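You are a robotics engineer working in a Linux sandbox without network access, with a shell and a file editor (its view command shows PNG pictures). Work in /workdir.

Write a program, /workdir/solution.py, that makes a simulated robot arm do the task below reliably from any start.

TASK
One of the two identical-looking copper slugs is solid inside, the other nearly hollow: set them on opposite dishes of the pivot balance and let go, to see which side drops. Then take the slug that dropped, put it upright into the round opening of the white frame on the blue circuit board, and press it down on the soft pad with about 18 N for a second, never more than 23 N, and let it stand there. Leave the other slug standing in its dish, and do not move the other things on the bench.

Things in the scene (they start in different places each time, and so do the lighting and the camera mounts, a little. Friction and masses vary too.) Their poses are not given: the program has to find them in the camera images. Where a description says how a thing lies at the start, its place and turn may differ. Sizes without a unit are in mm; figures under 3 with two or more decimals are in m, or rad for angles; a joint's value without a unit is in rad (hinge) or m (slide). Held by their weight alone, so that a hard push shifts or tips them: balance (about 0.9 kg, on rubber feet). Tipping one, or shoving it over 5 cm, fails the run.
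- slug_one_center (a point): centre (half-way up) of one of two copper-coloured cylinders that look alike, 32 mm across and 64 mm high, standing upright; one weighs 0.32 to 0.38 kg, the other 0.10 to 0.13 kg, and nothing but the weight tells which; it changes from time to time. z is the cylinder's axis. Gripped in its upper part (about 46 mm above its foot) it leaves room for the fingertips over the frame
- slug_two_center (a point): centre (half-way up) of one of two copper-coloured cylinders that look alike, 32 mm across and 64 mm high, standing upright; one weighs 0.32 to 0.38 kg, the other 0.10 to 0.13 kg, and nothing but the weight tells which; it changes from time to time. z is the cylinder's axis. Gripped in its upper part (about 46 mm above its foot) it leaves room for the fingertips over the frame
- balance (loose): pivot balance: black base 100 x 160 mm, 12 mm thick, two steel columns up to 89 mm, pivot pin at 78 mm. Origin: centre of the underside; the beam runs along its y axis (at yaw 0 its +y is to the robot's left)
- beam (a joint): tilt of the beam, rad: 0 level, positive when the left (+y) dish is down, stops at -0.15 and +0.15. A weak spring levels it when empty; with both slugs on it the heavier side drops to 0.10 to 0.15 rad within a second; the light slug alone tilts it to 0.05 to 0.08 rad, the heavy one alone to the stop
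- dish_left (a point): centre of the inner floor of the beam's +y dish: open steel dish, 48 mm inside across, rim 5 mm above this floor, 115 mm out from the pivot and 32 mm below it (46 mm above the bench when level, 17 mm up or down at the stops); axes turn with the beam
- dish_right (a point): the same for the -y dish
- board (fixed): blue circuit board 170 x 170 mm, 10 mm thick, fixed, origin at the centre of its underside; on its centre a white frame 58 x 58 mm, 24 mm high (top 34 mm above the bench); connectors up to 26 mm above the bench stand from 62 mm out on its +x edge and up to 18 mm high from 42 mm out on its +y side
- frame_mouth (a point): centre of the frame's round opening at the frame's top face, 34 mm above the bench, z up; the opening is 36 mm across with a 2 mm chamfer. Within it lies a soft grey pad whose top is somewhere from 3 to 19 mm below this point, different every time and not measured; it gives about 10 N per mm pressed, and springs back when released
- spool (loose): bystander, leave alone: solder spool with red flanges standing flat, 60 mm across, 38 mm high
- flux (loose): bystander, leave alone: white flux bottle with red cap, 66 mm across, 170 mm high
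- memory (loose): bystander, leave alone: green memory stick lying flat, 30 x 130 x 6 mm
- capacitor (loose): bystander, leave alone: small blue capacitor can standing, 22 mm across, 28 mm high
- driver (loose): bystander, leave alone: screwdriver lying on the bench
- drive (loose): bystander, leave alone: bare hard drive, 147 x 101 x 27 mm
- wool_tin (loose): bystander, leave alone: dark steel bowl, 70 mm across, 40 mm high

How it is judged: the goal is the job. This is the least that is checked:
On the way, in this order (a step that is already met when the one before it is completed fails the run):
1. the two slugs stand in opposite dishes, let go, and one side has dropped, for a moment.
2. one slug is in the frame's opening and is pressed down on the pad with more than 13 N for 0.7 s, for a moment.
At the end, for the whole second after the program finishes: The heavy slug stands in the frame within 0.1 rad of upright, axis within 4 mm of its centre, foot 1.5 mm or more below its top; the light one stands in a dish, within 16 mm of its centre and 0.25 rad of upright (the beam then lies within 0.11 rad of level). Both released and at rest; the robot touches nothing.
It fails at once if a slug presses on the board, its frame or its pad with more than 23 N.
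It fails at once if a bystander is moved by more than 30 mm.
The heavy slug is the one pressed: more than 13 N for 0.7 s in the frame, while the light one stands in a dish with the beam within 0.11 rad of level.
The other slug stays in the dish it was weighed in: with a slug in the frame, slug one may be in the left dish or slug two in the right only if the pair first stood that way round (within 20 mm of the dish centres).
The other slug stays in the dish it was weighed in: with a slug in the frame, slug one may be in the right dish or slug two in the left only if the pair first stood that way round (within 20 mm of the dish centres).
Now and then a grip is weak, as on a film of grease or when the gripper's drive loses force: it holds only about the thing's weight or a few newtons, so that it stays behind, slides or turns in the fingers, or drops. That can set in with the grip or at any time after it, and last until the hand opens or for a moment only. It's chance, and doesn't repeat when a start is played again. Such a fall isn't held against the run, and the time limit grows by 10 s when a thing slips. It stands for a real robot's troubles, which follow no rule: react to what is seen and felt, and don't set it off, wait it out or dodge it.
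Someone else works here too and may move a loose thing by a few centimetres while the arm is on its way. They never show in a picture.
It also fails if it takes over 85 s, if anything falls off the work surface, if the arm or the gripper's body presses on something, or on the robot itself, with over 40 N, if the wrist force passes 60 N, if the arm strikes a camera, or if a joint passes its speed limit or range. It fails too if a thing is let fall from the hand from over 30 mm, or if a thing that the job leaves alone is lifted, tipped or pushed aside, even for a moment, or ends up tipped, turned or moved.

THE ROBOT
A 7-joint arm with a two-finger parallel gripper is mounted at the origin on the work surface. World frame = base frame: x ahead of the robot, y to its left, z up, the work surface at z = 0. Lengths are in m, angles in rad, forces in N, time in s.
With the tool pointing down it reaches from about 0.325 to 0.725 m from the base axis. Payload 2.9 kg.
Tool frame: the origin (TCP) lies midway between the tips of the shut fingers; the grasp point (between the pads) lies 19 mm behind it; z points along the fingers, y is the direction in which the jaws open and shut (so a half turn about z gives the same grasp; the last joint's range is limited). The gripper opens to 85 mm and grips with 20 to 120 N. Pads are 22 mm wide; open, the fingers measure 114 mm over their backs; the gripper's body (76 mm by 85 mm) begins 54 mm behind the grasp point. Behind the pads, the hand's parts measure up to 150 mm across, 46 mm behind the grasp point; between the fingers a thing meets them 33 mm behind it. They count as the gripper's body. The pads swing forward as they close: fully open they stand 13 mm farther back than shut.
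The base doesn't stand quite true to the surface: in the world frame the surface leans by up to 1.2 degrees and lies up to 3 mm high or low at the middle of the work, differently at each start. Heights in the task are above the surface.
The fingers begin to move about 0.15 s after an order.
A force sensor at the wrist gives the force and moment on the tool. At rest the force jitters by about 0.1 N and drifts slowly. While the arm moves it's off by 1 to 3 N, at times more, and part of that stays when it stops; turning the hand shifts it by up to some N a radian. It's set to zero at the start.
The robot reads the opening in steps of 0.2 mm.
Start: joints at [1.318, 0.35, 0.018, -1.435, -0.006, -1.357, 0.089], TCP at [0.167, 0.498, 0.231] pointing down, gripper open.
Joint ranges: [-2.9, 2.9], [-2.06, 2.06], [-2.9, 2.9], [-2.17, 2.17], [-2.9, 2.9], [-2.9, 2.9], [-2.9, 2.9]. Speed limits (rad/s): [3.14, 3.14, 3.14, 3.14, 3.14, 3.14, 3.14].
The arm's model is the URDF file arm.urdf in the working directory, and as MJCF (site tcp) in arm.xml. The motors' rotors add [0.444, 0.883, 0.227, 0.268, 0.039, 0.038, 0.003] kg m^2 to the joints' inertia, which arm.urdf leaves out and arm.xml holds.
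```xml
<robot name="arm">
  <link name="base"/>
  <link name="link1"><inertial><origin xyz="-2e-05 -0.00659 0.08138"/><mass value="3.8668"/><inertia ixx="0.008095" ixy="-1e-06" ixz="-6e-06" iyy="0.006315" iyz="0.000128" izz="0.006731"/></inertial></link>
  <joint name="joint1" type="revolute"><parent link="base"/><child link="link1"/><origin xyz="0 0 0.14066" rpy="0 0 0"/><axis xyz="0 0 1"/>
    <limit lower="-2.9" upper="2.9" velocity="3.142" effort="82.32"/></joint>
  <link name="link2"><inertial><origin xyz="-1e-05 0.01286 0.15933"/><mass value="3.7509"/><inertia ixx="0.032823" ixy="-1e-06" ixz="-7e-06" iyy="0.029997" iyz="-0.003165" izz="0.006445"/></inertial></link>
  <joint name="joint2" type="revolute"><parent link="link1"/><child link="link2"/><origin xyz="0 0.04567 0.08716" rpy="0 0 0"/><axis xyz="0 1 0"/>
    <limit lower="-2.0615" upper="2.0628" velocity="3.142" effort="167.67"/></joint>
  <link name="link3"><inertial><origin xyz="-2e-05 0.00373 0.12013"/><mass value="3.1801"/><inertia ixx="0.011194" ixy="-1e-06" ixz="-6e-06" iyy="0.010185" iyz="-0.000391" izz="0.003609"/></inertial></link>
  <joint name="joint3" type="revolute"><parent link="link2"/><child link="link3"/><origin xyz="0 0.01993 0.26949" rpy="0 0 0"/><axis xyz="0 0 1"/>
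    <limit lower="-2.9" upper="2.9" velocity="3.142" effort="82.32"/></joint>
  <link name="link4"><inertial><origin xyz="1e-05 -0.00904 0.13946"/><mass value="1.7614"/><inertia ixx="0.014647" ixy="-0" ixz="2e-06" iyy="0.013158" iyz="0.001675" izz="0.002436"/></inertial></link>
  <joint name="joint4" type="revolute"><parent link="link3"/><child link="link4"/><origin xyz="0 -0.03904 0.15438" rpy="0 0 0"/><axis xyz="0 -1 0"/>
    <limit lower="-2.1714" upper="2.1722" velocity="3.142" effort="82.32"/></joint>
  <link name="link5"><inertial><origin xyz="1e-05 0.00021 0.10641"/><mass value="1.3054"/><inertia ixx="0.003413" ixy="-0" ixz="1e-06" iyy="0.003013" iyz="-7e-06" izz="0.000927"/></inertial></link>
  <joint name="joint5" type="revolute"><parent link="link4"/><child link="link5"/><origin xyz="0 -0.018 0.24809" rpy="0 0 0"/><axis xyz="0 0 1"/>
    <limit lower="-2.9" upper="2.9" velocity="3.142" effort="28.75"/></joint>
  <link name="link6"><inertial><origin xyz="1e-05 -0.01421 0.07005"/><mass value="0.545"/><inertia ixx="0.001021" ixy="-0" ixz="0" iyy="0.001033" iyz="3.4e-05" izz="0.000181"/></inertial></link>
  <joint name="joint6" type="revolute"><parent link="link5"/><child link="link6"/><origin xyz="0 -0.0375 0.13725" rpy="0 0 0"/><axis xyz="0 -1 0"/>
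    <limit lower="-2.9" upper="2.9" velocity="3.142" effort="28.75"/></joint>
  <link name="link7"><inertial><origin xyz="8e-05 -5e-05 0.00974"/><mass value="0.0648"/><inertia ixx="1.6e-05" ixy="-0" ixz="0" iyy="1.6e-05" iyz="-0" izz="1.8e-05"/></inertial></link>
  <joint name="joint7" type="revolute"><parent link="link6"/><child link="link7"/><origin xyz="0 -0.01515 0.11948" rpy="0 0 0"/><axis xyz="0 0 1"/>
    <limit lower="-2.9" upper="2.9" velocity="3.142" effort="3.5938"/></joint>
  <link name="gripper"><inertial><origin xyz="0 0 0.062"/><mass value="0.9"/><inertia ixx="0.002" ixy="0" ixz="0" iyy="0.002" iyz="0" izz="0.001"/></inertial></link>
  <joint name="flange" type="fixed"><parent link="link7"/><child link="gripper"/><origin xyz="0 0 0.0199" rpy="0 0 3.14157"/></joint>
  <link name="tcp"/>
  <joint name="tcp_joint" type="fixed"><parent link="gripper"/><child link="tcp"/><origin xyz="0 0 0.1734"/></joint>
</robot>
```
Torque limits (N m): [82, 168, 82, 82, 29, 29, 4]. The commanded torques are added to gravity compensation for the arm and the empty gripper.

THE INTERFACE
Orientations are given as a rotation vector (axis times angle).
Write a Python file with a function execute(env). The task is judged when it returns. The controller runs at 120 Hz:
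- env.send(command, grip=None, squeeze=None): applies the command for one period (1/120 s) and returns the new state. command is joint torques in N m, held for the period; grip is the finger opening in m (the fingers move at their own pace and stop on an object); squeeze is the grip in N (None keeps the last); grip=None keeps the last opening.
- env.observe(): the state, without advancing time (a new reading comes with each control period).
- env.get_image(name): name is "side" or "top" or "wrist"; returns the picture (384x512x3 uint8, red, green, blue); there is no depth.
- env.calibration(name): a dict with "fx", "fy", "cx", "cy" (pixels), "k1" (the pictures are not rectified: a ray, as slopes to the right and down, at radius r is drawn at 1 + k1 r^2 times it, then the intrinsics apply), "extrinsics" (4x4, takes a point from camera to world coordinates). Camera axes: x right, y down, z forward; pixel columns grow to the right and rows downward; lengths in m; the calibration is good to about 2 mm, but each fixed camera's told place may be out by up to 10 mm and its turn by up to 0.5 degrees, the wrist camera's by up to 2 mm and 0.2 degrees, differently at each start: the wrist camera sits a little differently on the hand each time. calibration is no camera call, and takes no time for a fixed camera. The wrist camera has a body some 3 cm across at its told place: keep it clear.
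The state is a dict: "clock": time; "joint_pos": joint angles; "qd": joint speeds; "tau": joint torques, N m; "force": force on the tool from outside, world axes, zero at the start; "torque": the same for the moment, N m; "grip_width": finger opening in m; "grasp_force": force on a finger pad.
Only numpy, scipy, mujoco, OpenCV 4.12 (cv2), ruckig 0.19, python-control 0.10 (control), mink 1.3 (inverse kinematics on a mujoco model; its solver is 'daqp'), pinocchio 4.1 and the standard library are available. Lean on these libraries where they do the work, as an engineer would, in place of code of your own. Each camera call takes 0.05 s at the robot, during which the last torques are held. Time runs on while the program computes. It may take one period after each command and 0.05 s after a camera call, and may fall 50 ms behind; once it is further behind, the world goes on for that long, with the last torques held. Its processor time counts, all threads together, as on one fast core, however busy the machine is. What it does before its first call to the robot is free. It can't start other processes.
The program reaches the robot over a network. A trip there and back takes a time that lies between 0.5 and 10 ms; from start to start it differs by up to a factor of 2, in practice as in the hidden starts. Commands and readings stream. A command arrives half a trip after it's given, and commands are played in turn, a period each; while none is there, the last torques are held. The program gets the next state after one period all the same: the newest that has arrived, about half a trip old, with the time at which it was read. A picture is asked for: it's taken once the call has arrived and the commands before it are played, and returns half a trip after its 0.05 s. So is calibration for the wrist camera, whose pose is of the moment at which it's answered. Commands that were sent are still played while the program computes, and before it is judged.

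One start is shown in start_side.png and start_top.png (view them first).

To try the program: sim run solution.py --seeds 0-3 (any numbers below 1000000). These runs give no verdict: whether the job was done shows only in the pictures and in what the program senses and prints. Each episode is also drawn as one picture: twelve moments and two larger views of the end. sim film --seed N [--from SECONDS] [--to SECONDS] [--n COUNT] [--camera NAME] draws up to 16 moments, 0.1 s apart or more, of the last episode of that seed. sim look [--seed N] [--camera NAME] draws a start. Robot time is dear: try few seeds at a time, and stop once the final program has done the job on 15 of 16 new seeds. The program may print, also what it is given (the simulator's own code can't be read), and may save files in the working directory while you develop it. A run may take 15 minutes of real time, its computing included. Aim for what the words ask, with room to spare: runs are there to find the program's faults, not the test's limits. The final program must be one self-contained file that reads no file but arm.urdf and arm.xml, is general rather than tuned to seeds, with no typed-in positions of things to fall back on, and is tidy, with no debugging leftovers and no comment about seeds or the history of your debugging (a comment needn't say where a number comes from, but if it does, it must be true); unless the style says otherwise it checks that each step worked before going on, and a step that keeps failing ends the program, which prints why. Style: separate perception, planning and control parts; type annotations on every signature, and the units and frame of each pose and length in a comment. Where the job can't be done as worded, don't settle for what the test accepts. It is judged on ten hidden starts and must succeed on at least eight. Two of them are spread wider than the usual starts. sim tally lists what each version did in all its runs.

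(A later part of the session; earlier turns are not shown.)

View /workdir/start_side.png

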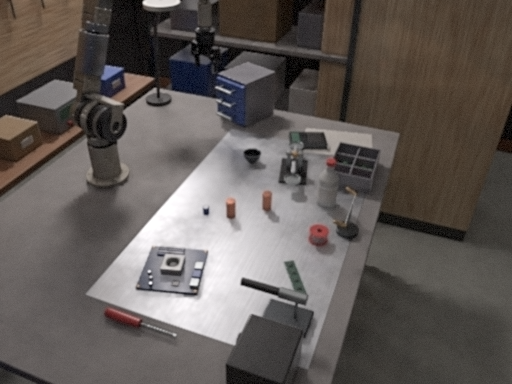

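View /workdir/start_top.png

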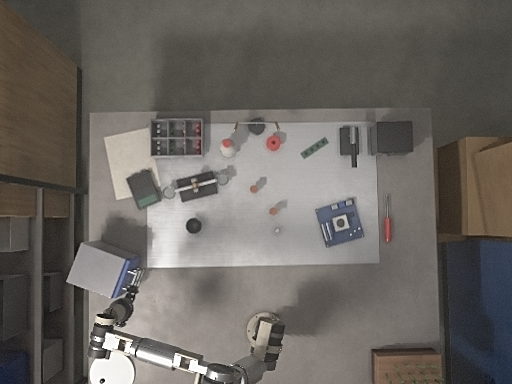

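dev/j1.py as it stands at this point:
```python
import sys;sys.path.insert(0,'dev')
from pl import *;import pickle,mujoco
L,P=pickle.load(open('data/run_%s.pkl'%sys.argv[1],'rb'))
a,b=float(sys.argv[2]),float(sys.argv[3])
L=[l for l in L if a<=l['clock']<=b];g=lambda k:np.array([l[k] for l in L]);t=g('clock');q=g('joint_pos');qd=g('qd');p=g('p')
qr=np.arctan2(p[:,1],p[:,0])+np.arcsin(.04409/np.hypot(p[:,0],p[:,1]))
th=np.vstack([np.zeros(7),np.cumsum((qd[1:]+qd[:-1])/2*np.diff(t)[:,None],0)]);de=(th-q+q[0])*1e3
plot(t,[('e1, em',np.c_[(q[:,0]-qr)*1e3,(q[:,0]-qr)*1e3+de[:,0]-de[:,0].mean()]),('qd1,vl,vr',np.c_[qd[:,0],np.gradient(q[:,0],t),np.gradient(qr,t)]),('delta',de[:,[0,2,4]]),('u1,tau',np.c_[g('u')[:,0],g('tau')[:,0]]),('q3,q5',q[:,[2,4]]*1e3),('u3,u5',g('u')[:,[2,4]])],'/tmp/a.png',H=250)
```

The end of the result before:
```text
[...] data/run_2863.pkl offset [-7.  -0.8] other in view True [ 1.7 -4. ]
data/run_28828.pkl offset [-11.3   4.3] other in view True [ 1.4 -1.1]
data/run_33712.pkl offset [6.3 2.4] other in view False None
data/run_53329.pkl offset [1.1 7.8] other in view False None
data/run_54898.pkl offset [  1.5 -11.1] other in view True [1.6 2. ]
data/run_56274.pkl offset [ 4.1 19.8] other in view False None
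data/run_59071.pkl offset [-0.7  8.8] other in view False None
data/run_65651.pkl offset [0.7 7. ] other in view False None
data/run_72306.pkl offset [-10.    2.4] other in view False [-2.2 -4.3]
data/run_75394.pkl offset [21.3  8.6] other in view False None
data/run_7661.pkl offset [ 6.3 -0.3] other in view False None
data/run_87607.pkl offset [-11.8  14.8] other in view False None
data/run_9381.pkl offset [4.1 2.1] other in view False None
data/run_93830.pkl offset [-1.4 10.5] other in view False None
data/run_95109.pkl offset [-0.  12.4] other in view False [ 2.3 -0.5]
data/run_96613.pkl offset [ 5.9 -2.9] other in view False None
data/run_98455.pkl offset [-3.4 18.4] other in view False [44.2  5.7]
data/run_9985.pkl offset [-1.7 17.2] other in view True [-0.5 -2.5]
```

```bash
cd /workdir && md5sum solution.py && sim run solution.py --seeds 4000-4003
```

```text
8508b4c686e23d9ccc86b090faa2f84b  solution.py
seed 4000: ran (47.92 s, 0.72 s of it while the program computed)
  peaks (forces smoothed over 0.04 s; joint_speed as a share of its limit): {'wrist_N': 15.0, 'joint_speed': 0.68}; upsets: ['balance was moved 28 mm at 3.9 s']
  printed:
      7.6 s  took a slug on the bench; it feels like 1.1 N
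     14.3 s  a slug stands in the left dish, 1 mm off centre
     19.5 s  took a slug on the bench; it feels like 4.0 N
     27.4 s  a slug stands in the right dish, 3 mm off centre
     29.4 s  the right side has dropped, by 0.12 rad
     34.4 s  took a slug in its dish; it feels like 4.0 N
     42.5 s  pressed with 17.4 to 18.3 N for 1.1 s
     44.4 s  the slug stands in the frame, 0.1 mm off centre
     46.5 s  a slug stands in the left dish, 1 mm off centre
     46.5 s  done
seed 4001: ran (49.96 s, 0.61 s of it while the program computed)
  peaks (forces smoothed over 0.04 s; joint_speed as a share of its limit): {'wrist_N': 15.69, 'joint_speed': 0.73}
  printed:
      8.3 s  took a slug on the bench; it feels like 3.8 N
     16.9 s  a slug stands in the right dish, 1 mm off centre
     22.2 s  took a slug on the bench; it feels like 1.1 N
     28.8 s  a slug stands in the left dish, 2 mm off centre
     31.0 s  the right side has dropped, by 0.13 rad
     36.2 s  took a slug in its dish; it feels like 3.7 N
     44.6 s  pressed with 17.6 to 18.4 N for 1.1 s
     46.9 s  the slug stands in the frame, 0.3 mm off centre
     48.6 s  a slug stands in the left dish, 2 mm off centre
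     48.6 s  done
seed 4002: ran (49.73 s, 0.49 s of it while the program computed)
  peaks (forces smoothed over 0.04 s; joint_speed as a share of its limit): {'wrist_N': 14.33, 'joint_speed': 0.73}; upsets: ['balance was moved 17 mm at 2.1 s']
  printed:
      8.3 s  took a slug on the bench; it feels like 3.9 N
     16.7 s  a slug stands in the right dish, 0 mm off centre
     22.1 s  took a slug on the bench; it feels like 1.4 N
     28.5 s  a slug stands in the left dish, 2 mm off centre
     30.5 s  the right side has dropped, by 0.14 rad
     35.5 s  took a slug in its dish; it feels like 4.0 N
     43.9 s  pressed with 17.2 to 17.6 N for 1.1 s
     46.3 s  the slug stands in the frame, 0.6 mm off centre
     48.4 s  a slug stands in the left dish, 3 mm off centre
     48.4 s  done
seed 4003: ran (58.58 s, 0.55 s of it while the program computed)
  peaks (forces smoothed over 0.04 s; joint_speed as a share of its limit): {'wrist_N': 15.15, 'joint_speed': 0.74}
  printed:
      8.3 s  took a slug on the bench; it feels like 3.5 N
     17.1 s  a slug stands in the right dish, 0 mm off centre
     24.2 s  could not load the left dish: the grip did not hold
     28.3 s  could not load the left dish: the grip did not hold
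     30.7 s  took a slug on the bench; it feels like 1.3 N
     37.2 s  a slug stands in the left dish, 0 mm off centre
     39.2 s  the right side has dropped, by 0.12 rad
     44.1 s  took a slug in its dish; it feels like 3.6 N
     53.0 s  pressed with 17.4 to 17.9 N for 1.1 s
     54.9 s  the slug stands in the frame, 0.8 mm off centre
     57.2 s  a slug stands in the left dish, 1 mm off centre
     57.2 s  done
seed 4000 drawn, picture: /workdir/pics/film_43_4000.png
seed 4001 drawn, picture: /workdir/pics/film_43_4001.png
seed 4002 drawn, picture: /workdir/pics/film_43_4002.png
seed 4003 drawn, picture: /workdir/pics/film_43_4003.png
4 run
```

```bash
cd /workdir && sim film --seed 4003 --from 21.4 --to 23.2 --n 8 --camera wrist; sim film --seed 4003 --from 25.4 --to 27.4 --n 8 --camera wrist; python - <<'E'
import cv2,glob,os,numpy as np
f=sorted(glob.glob('/workdir/pics/part_*_4003.png'),key=os.path.getmtime)[-2:]
cv2.imwrite('/tmp/a.png',cv2.resize(np.vstack([cv2.imread(x) for x in f]),None,fx=1.6,fy=1.6))
E
```

View /tmp/a.png

```text
picture: /workdir/pics/part_3_4003.png
picture: /workdir/pics/part_4_4003.png
```

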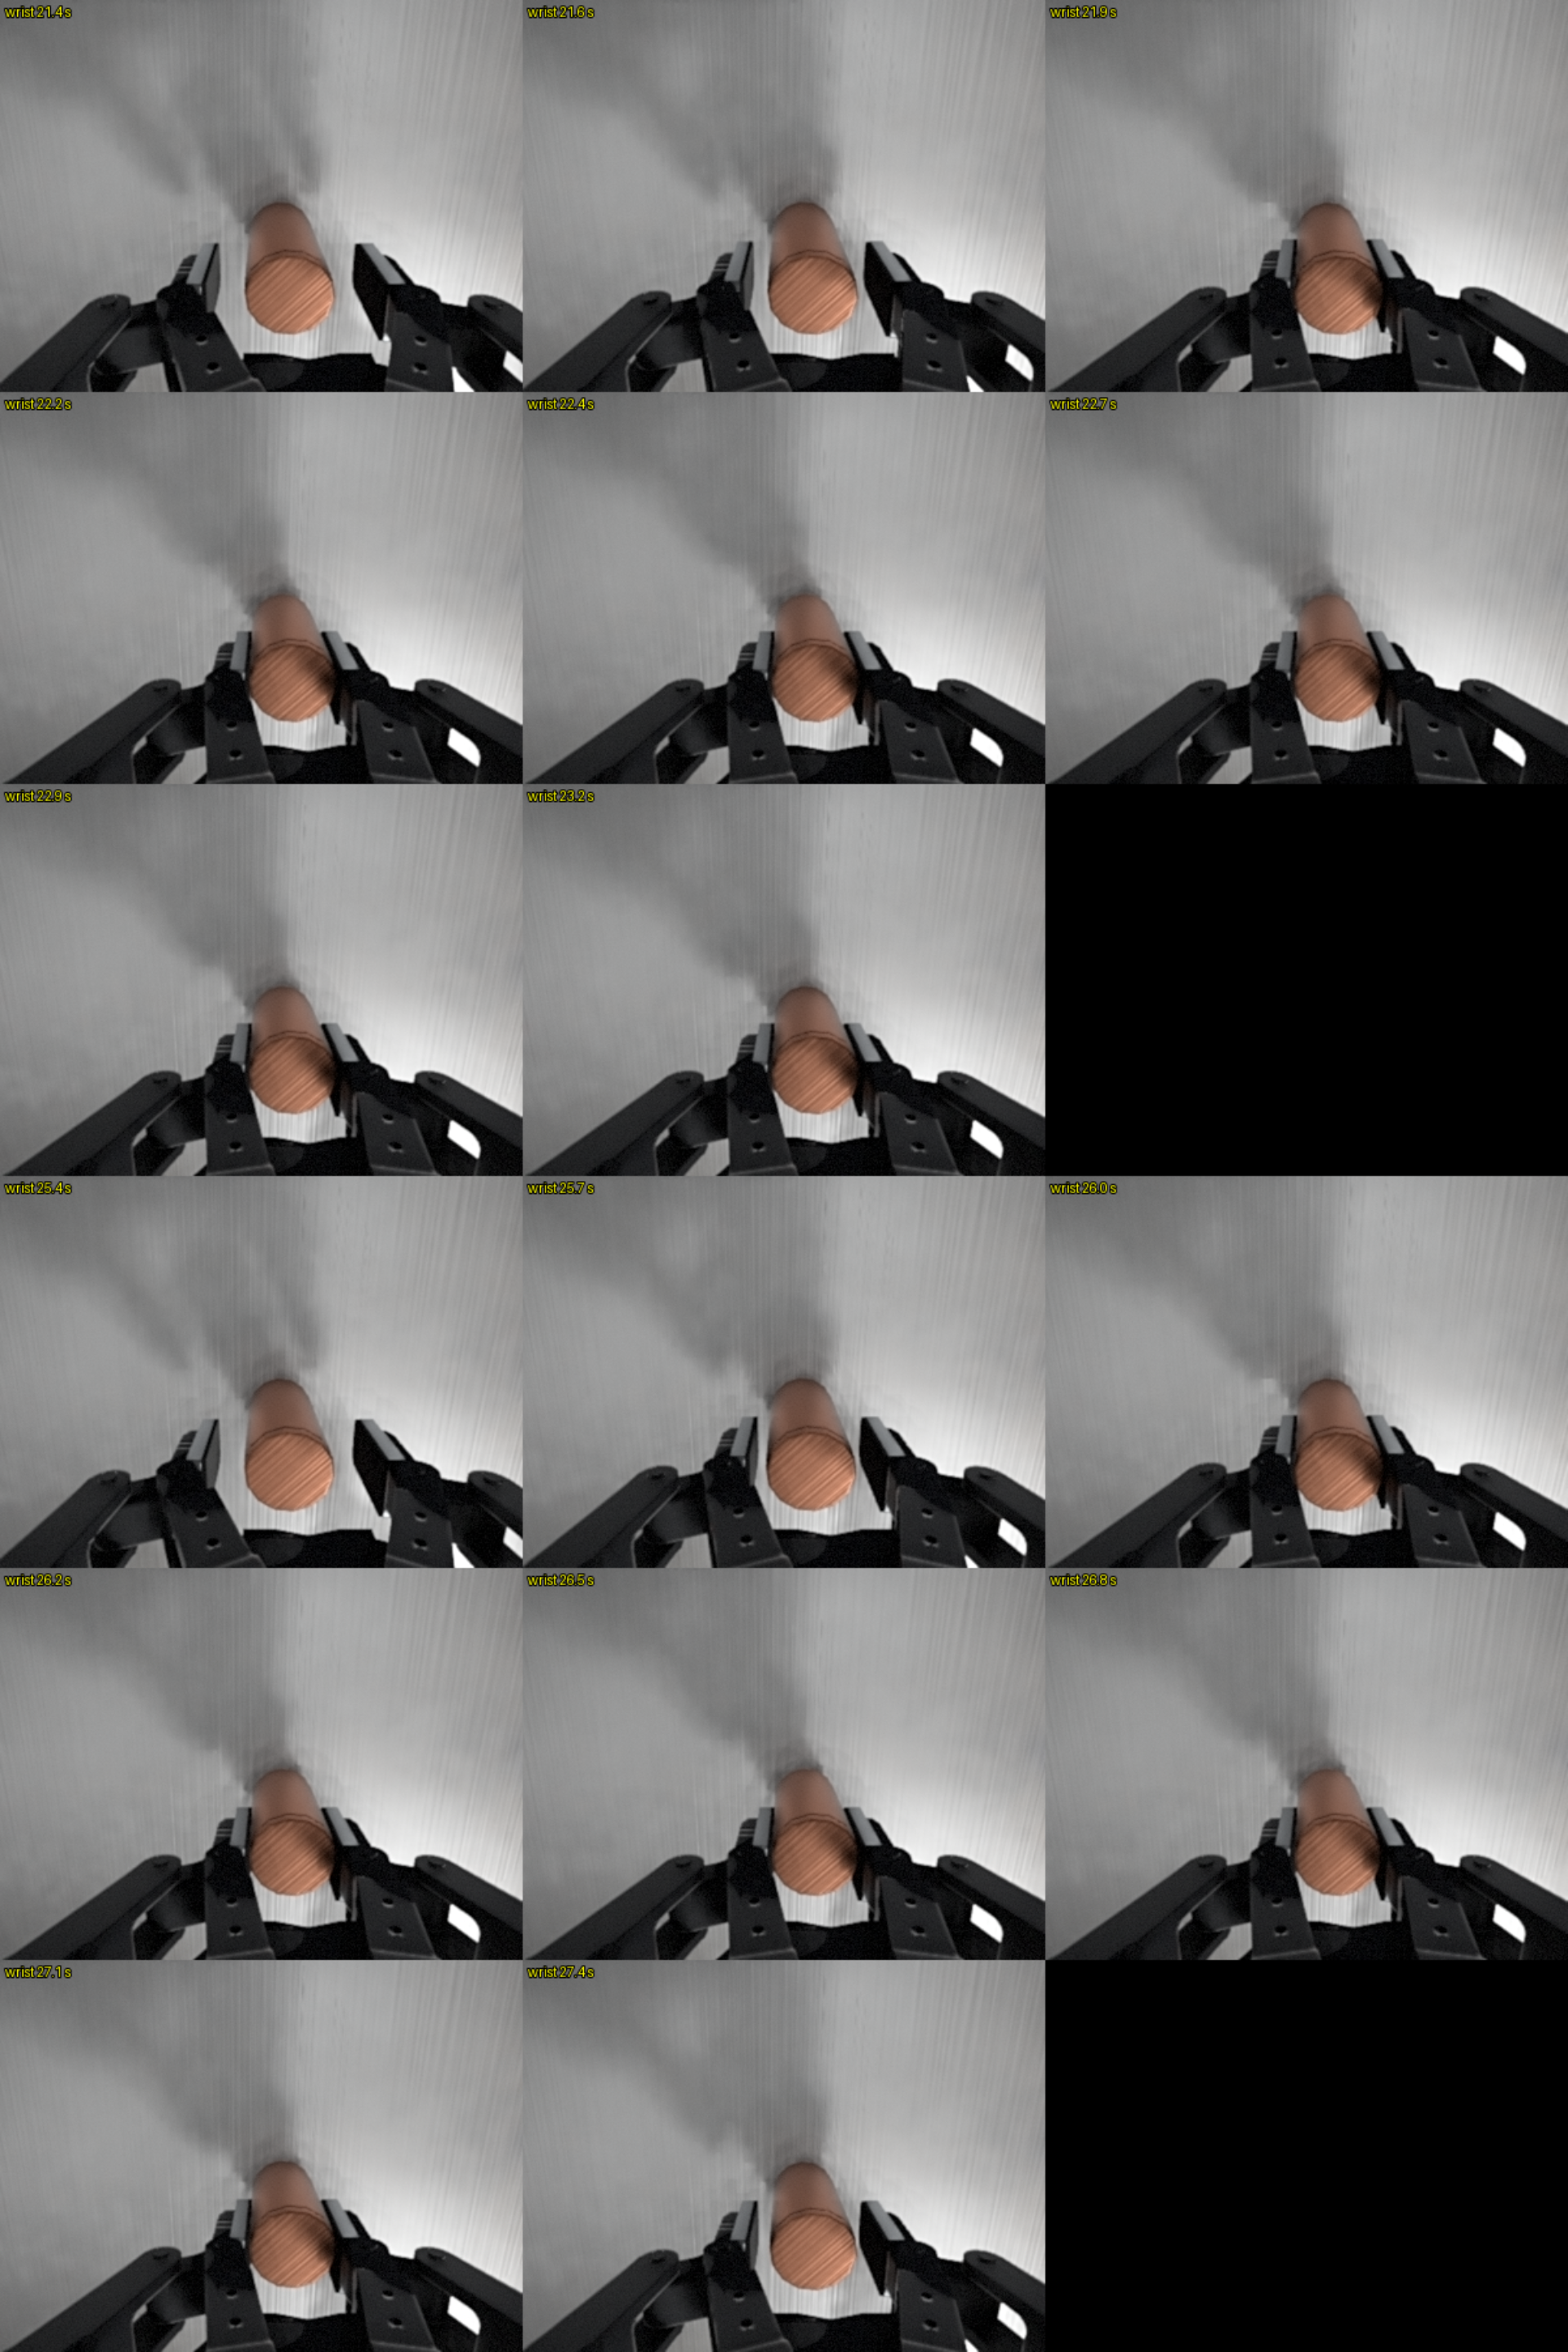

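```bash
cd /workdir && sim run solution.py --seeds 4004-4007
```

```text
seed 4004: ran (51.19 s, 0.42 s of it while the program computed)
  peaks (forces smoothed over 0.04 s; joint_speed as a share of its limit): {'wrist_N': 15.89, 'joint_speed': 0.72}; upsets: ['balance was moved 32 mm at 3.4 s']
  printed:
      9.8 s  took a slug on the bench; it feels like 4.1 N
     17.7 s  a slug stands in the left dish, 1 mm off centre
     23.1 s  took a slug on the bench; it feels like 1.5 N
     29.6 s  a slug stands in the right dish, 1 mm off centre
     31.7 s  the left side has dropped, by 0.15 rad
     36.7 s  took a slug in its dish; it feels like 3.4 N
     46.1 s  pressed with 17.4 to 18.5 N for 1.1 s
     48.4 s  the slug stands in the frame, 0.4 mm off centre
     49.8 s  a slug stands in the right dish, 2 mm off centre
     49.8 s  done
seed 4005: ran (55.88 s, 0.53 s of it while the program computed)
  peaks (forces smoothed over 0.04 s; joint_speed as a share of its limit): {'wrist_N': 15.73, 'joint_speed': 0.7}
  printed:
     10.7 s  could not load the left dish: the grip did not hold
     13.1 s  took a slug on the bench; it feels like 3.4 N
     20.7 s  a slug stands in the left dish, 1 mm off centre
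     26.7 s  took a slug on the bench; it feels like 0.8 N
     34.2 s  a slug stands in the right dish, 6 mm off centre
     36.2 s  the left side has dropped, by 0.15 rad
     41.5 s  took a slug in its dish; it feels like 3.3 N
     44.5 s  the slug has slipped by 5 mm
     50.6 s  pressed with 17.6 to 18.1 N for 1.1 s
     52.6 s  the slug stands in the frame, 0.4 mm off centre
     54.5 s  a slug stands in the right dish, 2 mm off centre
     54.5 s  done
seed 4006: ran (50.62 s, 0.78 s of it while the program computed)
  peaks (forces smoothed over 0.04 s; joint_speed as a share of its limit): {'wrist_N': 15.62, 'joint_speed': 0.73}
  printed:
      7.8 s  took a slug on the bench; it feels like 3.5 N
     16.3 s  a slug stands in the right dish, 0 mm off centre
     21.9 s  took a slug on the bench; it feels like 1.3 N
     28.7 s  a slug stands in the left dish, 2 mm off centre
     30.7 s  the right side has dropped, by 0.14 rad
     35.9 s  took a slug in its dish; it feels like 3.6 N
     45.5 s  pressed with 17.4 to 18.2 N for 1.1 s
     47.4 s  the slug stands in the frame, 0.5 mm off centre
     49.2 s  a slug stands in the left dish, 2 mm off centre
     49.2 s  done
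seed 4007: ran (51.63 s, 0.67 s of it while the program computed)
  peaks (forces smoothed over 0.04 s; joint_speed as a share of its limit): {'wrist_N': 15.85, 'joint_speed': 0.68}; upsets: ['balance was moved 26 mm at 3.9 s']
  printed:
     11.5 s  took a slug on the bench; it feels like 2.9 N
     18.9 s  a slug stands in the left dish, 1 mm off centre
     24.4 s  took a slug on the bench; it feels like 1.5 N
     30.7 s  a slug stands in the right dish, 0 mm off centre
     32.7 s  the left side has dropped, by 0.14 rad
     37.5 s  took a slug in its dish; it feels like 3.3 N
     46.4 s  pressed with 17.7 to 18.4 N for 1.1 s
     48.3 s  the slug stands in the frame, 0.1 mm off centre
     50.3 s  a slug stands in the right dish, 0 mm off centre
     50.3 s  done
seed 4004 drawn, picture: /workdir/pics/film_47_4004.png
seed 4005 drawn, picture: /workdir/pics/film_47_4005.png
seed 4006 drawn, picture: /workdir/pics/film_47_4006.png
seed 4007 drawn, picture: /workdir/pics/film_47_4007.png
4 run
```

```bash
cd /workdir && sim run solution.py --seeds 4008-4011
```

```text
seed 4008: ran (49.92 s, 0.78 s of it while the program computed)
  peaks (forces smoothed over 0.04 s; joint_speed as a share of its limit): {'wrist_N': 15.8, 'joint_speed': 0.72}; upsets: ['balance was moved 23 mm at 4.4 s']
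  printed:
      8.2 s  took a slug on the bench; it feels like 3.4 N
     15.6 s  a slug stands in the left dish, 0 mm off centre
     20.9 s  took a slug on the bench; it feels like 1.1 N
     27.7 s  a slug stands in the right dish, 4 mm off centre
     29.8 s  the left side has dropped, by 0.15 rad
     35.0 s  took a slug in its dish; it feels like 3.5 N
     44.8 s  pressed with 17.5 to 18.7 N for 1.1 s
     46.8 s  the slug stands in the frame, 0.4 mm off centre
     48.5 s  a slug stands in the right dish, 4 mm off centre
     48.5 s  done
seed 4009: ran (48.18 s, 0.73 s of it while the program computed)
  peaks (forces smoothed over 0.04 s; joint_speed as a share of its limit): {'wrist_N': 16.01, 'joint_speed': 0.72}
  printed:
      8.3 s  took a slug on the bench; it feels like 1.1 N
     15.2 s  a slug stands in the left dish, 1 mm off centre
     20.7 s  took a slug on the bench; it feels like 3.2 N
     28.2 s  a slug stands in the right dish, 1 mm off centre
     30.2 s  the right side has dropped, by 0.12 rad
     35.1 s  took a slug in its dish; it feels like 3.4 N
     42.9 s  pressed with 17.4 to 18.2 N for 1.1 s
     45.2 s  the slug stands in the frame, 0.3 mm off centre
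     46.8 s  a slug stands in the left dish, 2 mm off centre
     46.8 s  done
seed 4010: ran (53.47 s, 0.82 s of it while the program computed)
  peaks (forces smoothed over 0.04 s; joint_speed as a share of its limit): {'wrist_N': 15.43, 'joint_speed': 0.73}; upsets: ['balance was moved 19 mm at 3.8 s']
  printed:
     11.3 s  took a slug on the bench; it feels like 4.0 N
     18.8 s  a slug stands in the left dish, 1 mm off centre
     24.3 s  took a slug on the bench; it feels like 1.3 N
     31.2 s  a slug stands in the right dish, 2 mm off centre
     33.2 s  the left side has dropped, by 0.14 rad
     38.2 s  took a slug in its dish; it feels like 3.2 N
     47.9 s  pressed with 17.6 to 18.3 N for 1.1 s
     50.2 s  the slug stands in the frame, 0.8 mm off centre
     52.1 s  a slug stands in the right dish, 2 mm off centre
     52.1 s  done
seed 4011: ran (51.94 s, 0.77 s of it while the program computed)
  peaks (forces smoothed over 0.04 s; joint_speed as a share of its limit): {'wrist_N': 15.15, 'joint_speed': 0.73}; upsets: ['balance was moved 21 mm at 3.9 s']
  printed:
      7.8 s  took a slug on the bench; it feels like 3.3 N
     16.9 s  a slug stands in the right dish, 0 mm off centre
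     22.2 s  took a slug on the bench; it feels like 1.6 N
     29.0 s  a slug stands in the left dish, 2 mm off centre
     31.1 s  the right side has dropped, by 0.14 rad
     36.2 s  took a slug in its dish; it feels like 3.8 N
     46.0 s  pressed with 17.4 to 17.9 N for 1.1 s
     48.3 s  the slug stands in the frame, 0.7 mm off centre
     50.6 s  a slug stands in the left dish, 2 mm off centre
     50.6 s  done
seed 4008 drawn, picture: /workdir/pics/film_51_4008.png
seed 4009 drawn, picture: /workdir/pics/film_51_4009.png
seed 4010 drawn, picture: /workdir/pics/film_51_4010.png
seed 4011 drawn, picture: /workdir/pics/film_51_4011.png
4 run
```

```bash
cd /workdir && sim run solution.py --seeds 4012-4015; python - <<'E'
import cv2,glob,numpy as np
t=[]
for s in range(4000,4016):
    im=cv2.imread(glob.glob('/workdir/pics/film_*_%d.png'%s)[0]);end=im[675:]
    w=cv2.resize(end[:260,60:540],(360,195));top=cv2.resize(end[130:325,750:1060],(310,195))
    x=np.hstack([w,top]);cv2.putText(x,str(s),(5,185),0,.7,(0,255,255),2);t.append(x)
t+=[t[0]*0]*2
cv2.imwrite('/tmp/a.png',np.vstack([np.hstack(t[i:i+3]) for i in range(0,18,3)]))
E
```

View /tmp/a.png

```text
seed 4012: ran (49.38 s, 0.57 s of it while the program computed)
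  peaks (forces smoothed over 0.04 s; joint_speed as a share of its limit): {'wrist_N': 15.09, 'joint_speed': 0.72}
  printed:
      8.5 s  took a slug on the bench; it feels like 3.7 N
     16.5 s  a slug stands in the left dish, 1 mm off centre
     21.7 s  took a slug on the bench; it feels like 1.4 N
     28.2 s  a slug stands in the right dish, 0 mm off centre
     30.3 s  the left side has dropped, by 0.14 rad
     35.1 s  took a slug in its dish; it feels like 3.5 N
     44.3 s  pressed with 17.1 to 17.6 N for 1.1 s
     46.6 s  the slug stands in the frame, 0.6 mm off centre
     48.0 s  a slug stands in the right dish, 2 mm off centre
     48.0 s  done
seed 4013: ran (52.07 s, 0.53 s of it while the program computed)
  peaks (forces smoothed over 0.04 s; joint_speed as a share of its limit): {'wrist_N': 15.59, 'joint_speed': 0.72}
  printed:
     11.2 s  took a slug on the bench; it feels like 3.4 N
     19.9 s  a slug stands in the right dish, 1 mm off centre
     25.2 s  took a slug on the bench; it feels like 1.3 N
     31.6 s  a slug stands in the left dish, 3 mm off centre
     33.5 s  the right side has dropped, by 0.12 rad
     38.9 s  took a slug in its dish; it feels like 3.5 N
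     46.8 s  pressed with 17.4 to 18.3 N for 1.1 s
     48.8 s  the slug stands in the frame, 0.5 mm off centre
     50.7 s  a slug stands in the left dish, 3 mm off centre
     50.7 s  done
seed 4014: ran (52.33 s, 0.47 s of it while the program computed)
  peaks (forces smoothed over 0.04 s; joint_speed as a share of its limit): {'wrist_N': 14.93, 'joint_speed': 0.69}; upsets: ['balance was moved 34 mm at 10.0 s']
  printed:
      8.8 s  took a slug on the bench; it feels like 1.4 N
     16.5 s  a slug stands in the left dish, 2 mm off centre
     21.9 s  took a slug on the bench; it feels like 3.6 N
     30.1 s  a slug stands in the right dish, 1 mm off centre
     32.0 s  the right side has dropped, by 0.15 rad
     36.7 s  took a slug in its dish; it feels like 3.5 N
     46.3 s  pressed with 17.3 to 17.7 N for 1.1 s
     48.6 s  the slug stands in the frame, 0.4 mm off centre
     51.0 s  a slug stands in the left dish, 3 mm off centre
     51.0 s  done
seed 4015: ran (55.86 s, 0.57 s of it while the program computed)
  peaks (forces smoothed over 0.04 s; joint_speed as a share of its limit): {'wrist_N': 14.71, 'joint_speed': 0.69}
  printed:
      8.1 s  took a slug on the bench; it feels like 3.5 N
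     17.7 s  a slug stands in the right dish, 1 mm off centre
     24.8 s  could not load the left dish: the grip did not hold
     27.2 s  took a slug on the bench; it feels like 1.1 N
     34.4 s  a slug stands in the left dish, 1 mm off centre
     36.4 s  the right side has dropped, by 0.12 rad
     41.6 s  took a slug in its dish; it feels like 3.6 N
     50.5 s  pressed with 17.1 to 17.5 N for 1.1 s
     52.5 s  the slug stands in the frame, 0.3 mm off centre
     54.5 s  a slug stands in the left dish, 2 mm off centre
     54.5 s  done
seed 4012 drawn, picture: /workdir/pics/film_55_4012.png
seed 4013 drawn, picture: /workdir/pics/film_55_4013.png
seed 4014 drawn, picture: /workdir/pics/film_55_4014.png
seed 4015 drawn, picture: /workdir/pics/film_55_4015.png
4 run
```

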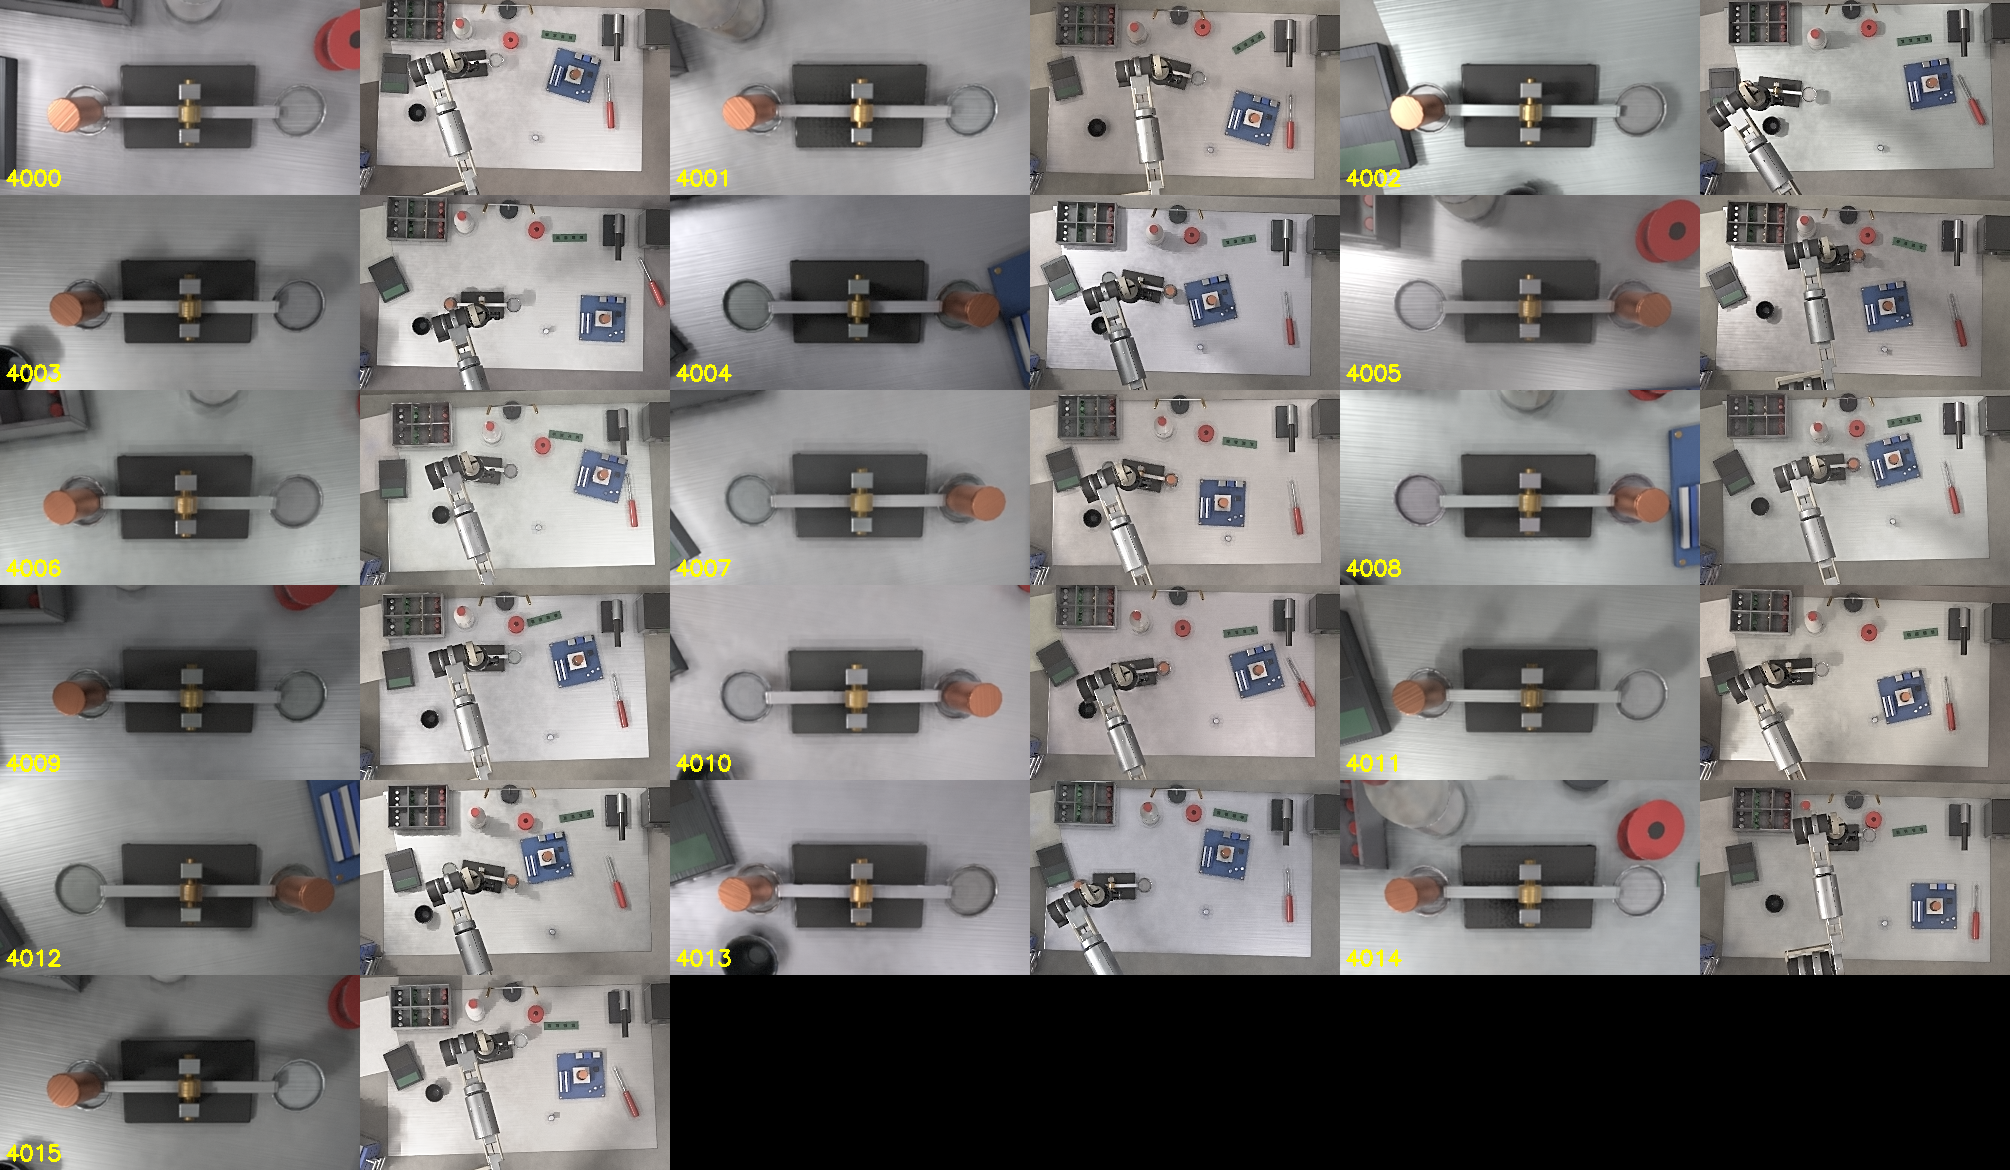

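```bash
cd /workdir && sim tally; md5sum solution.py; python - <<'E'
import pickle
exec(open('solution.py').read())
for k,name in (('98455','3005'),('9381','228'),('87607','302'),('28828','303')):
    L,P=pickle.load(open('data/run_%s.pkl'%k,'rb'));B=Bench(UP,np.array([.52,0,0.]));l=find_layout(View(P[0]['im'],P[0]['c']),B)
    print(name,'slug start -> frame, mm',[round(1e3*gap(s,l.frame)) for s in sorted(l.slugs,key=lambda s:-s[1])])
E
python - <<'E'
import cv2,glob,numpy as np
out=[]
for s in range(4000,4016):
    im=cv2.imread(glob.glob('/workdir/pics/film_*_%d.png'%s)[0]);a=im[:225,:300];b=im[450:675,900:1200]
    g=lambda x:cv2.cvtColor(x,cv2.COLOR_BGR2GRAY).astype(np.float32)
    A,Bb=g(a),g(b);Bb*=A.mean()/Bb.mean()
    out.append(cv2.resize(np.clip(np.dstack([Bb,Bb,A]),0,255).astype(np.uint8)[50:200,60:260],None,fx=2.4,fy=2.4))
cv2.imwrite('/tmp/a.png',np.vstack([np.hstack(out[i:i+4]) for i in range(0,16,4)]))
E
grep -n -i -E "seed|debug|todo|open\(|pickle" solution.py; wc -l solution.py
```

View /tmp/a.png

```text
versions 1-4: 7 runs
version 5, dev/topple.py: 2 runs, on seeds 3,6; peak wrist force 15 N, highest fall 2 mm, largest shift of a thing to be left alone 436 mm
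version 6, dev/logged.py: 4 runs, on seeds 208-209,219,234; peak wrist force 16 N, highest fall 4 mm, largest shift of a thing to be left alone 455 mm
version 7, dev/logged.py: 2 runs, on seeds 300-301; peak wrist force 16 N, highest fall 2 mm, largest shift of a thing to be left alone 537 mm
version 8, dev/drop.py: 1 runs, on seeds 302; peak wrist force 15 N, highest fall 76 mm, largest shift of a thing to be left alone 582 mm
version 9, dev/drop.py: 1 runs, on seeds 303; peak wrist force 15 N, highest fall 35 mm, largest shift of a thing to be left alone 428 mm
version 10, solution.py: 4 runs, on seeds 1000-1003; peak wrist force 16 N, highest fall 2 mm, largest shift of a thing to be left alone 497 mm
version 11, solution.py: 4 runs, on seeds 2000-2003; peak wrist force 15 N, highest fall 2 mm, largest shift of a thing to be left alone 486 mm
version 12, dev/logged.py: 4 runs, on seeds 417,428,458,2000; peak wrist force 15 N, highest fall 2 mm, largest shift of a thing to be left alone 603 mm
version 13, solution.py: 8 runs, on seeds 3000-3007; peak wrist force 16 N, highest fall 2 mm, largest shift of a thing to be left alone 426 mm
version 14, dev/logged.py: 1 runs, on seeds 3005; peak wrist force 15 N, highest fall 1 mm, largest shift of a thing to be left alone 293 mm
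version 15, dev/blind.py: 1 runs, on seeds 228; peak wrist force 15 N, highest fall 1 mm, largest shift of a thing to be left alone 498 mm
version 16, solution.py as it stands: 16 runs, on seeds 4000-4015; peak wrist force 16 N, highest fall 2 mm, largest shift of a thing to be left alone 593 mm
8508b4c686e23d9ccc86b090faa2f84b  solution.py
3005 slug start -> frame, mm [290, 280]
228 slug start -> frame, mm [501, 345]
302 slug start -> frame, mm [571, 205]
303 slug start -> frame, mm [416, 329]
1671 solution.py
```

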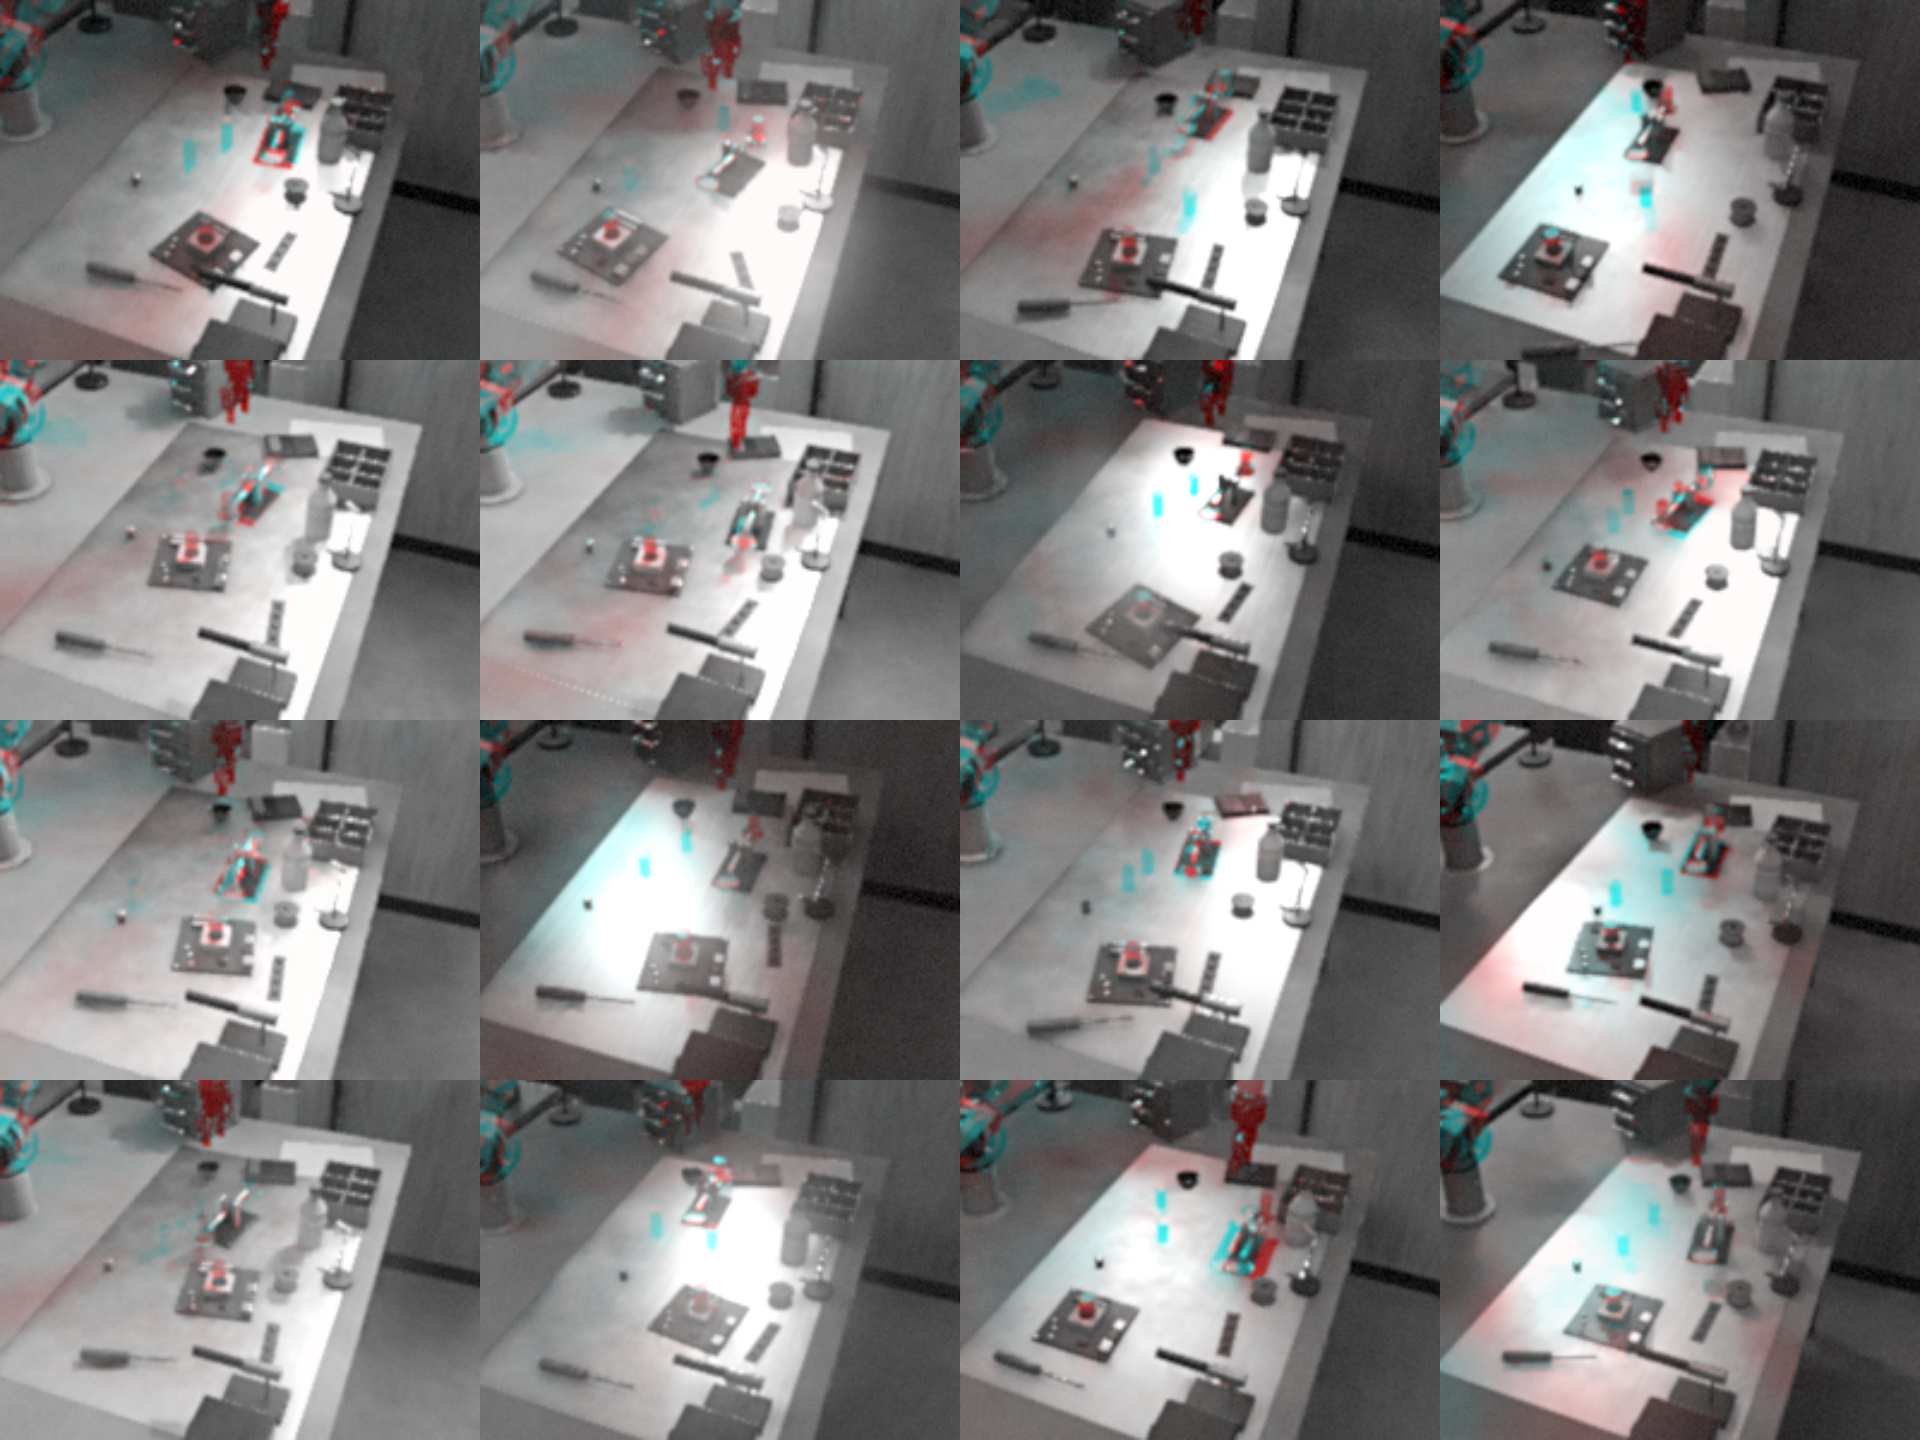

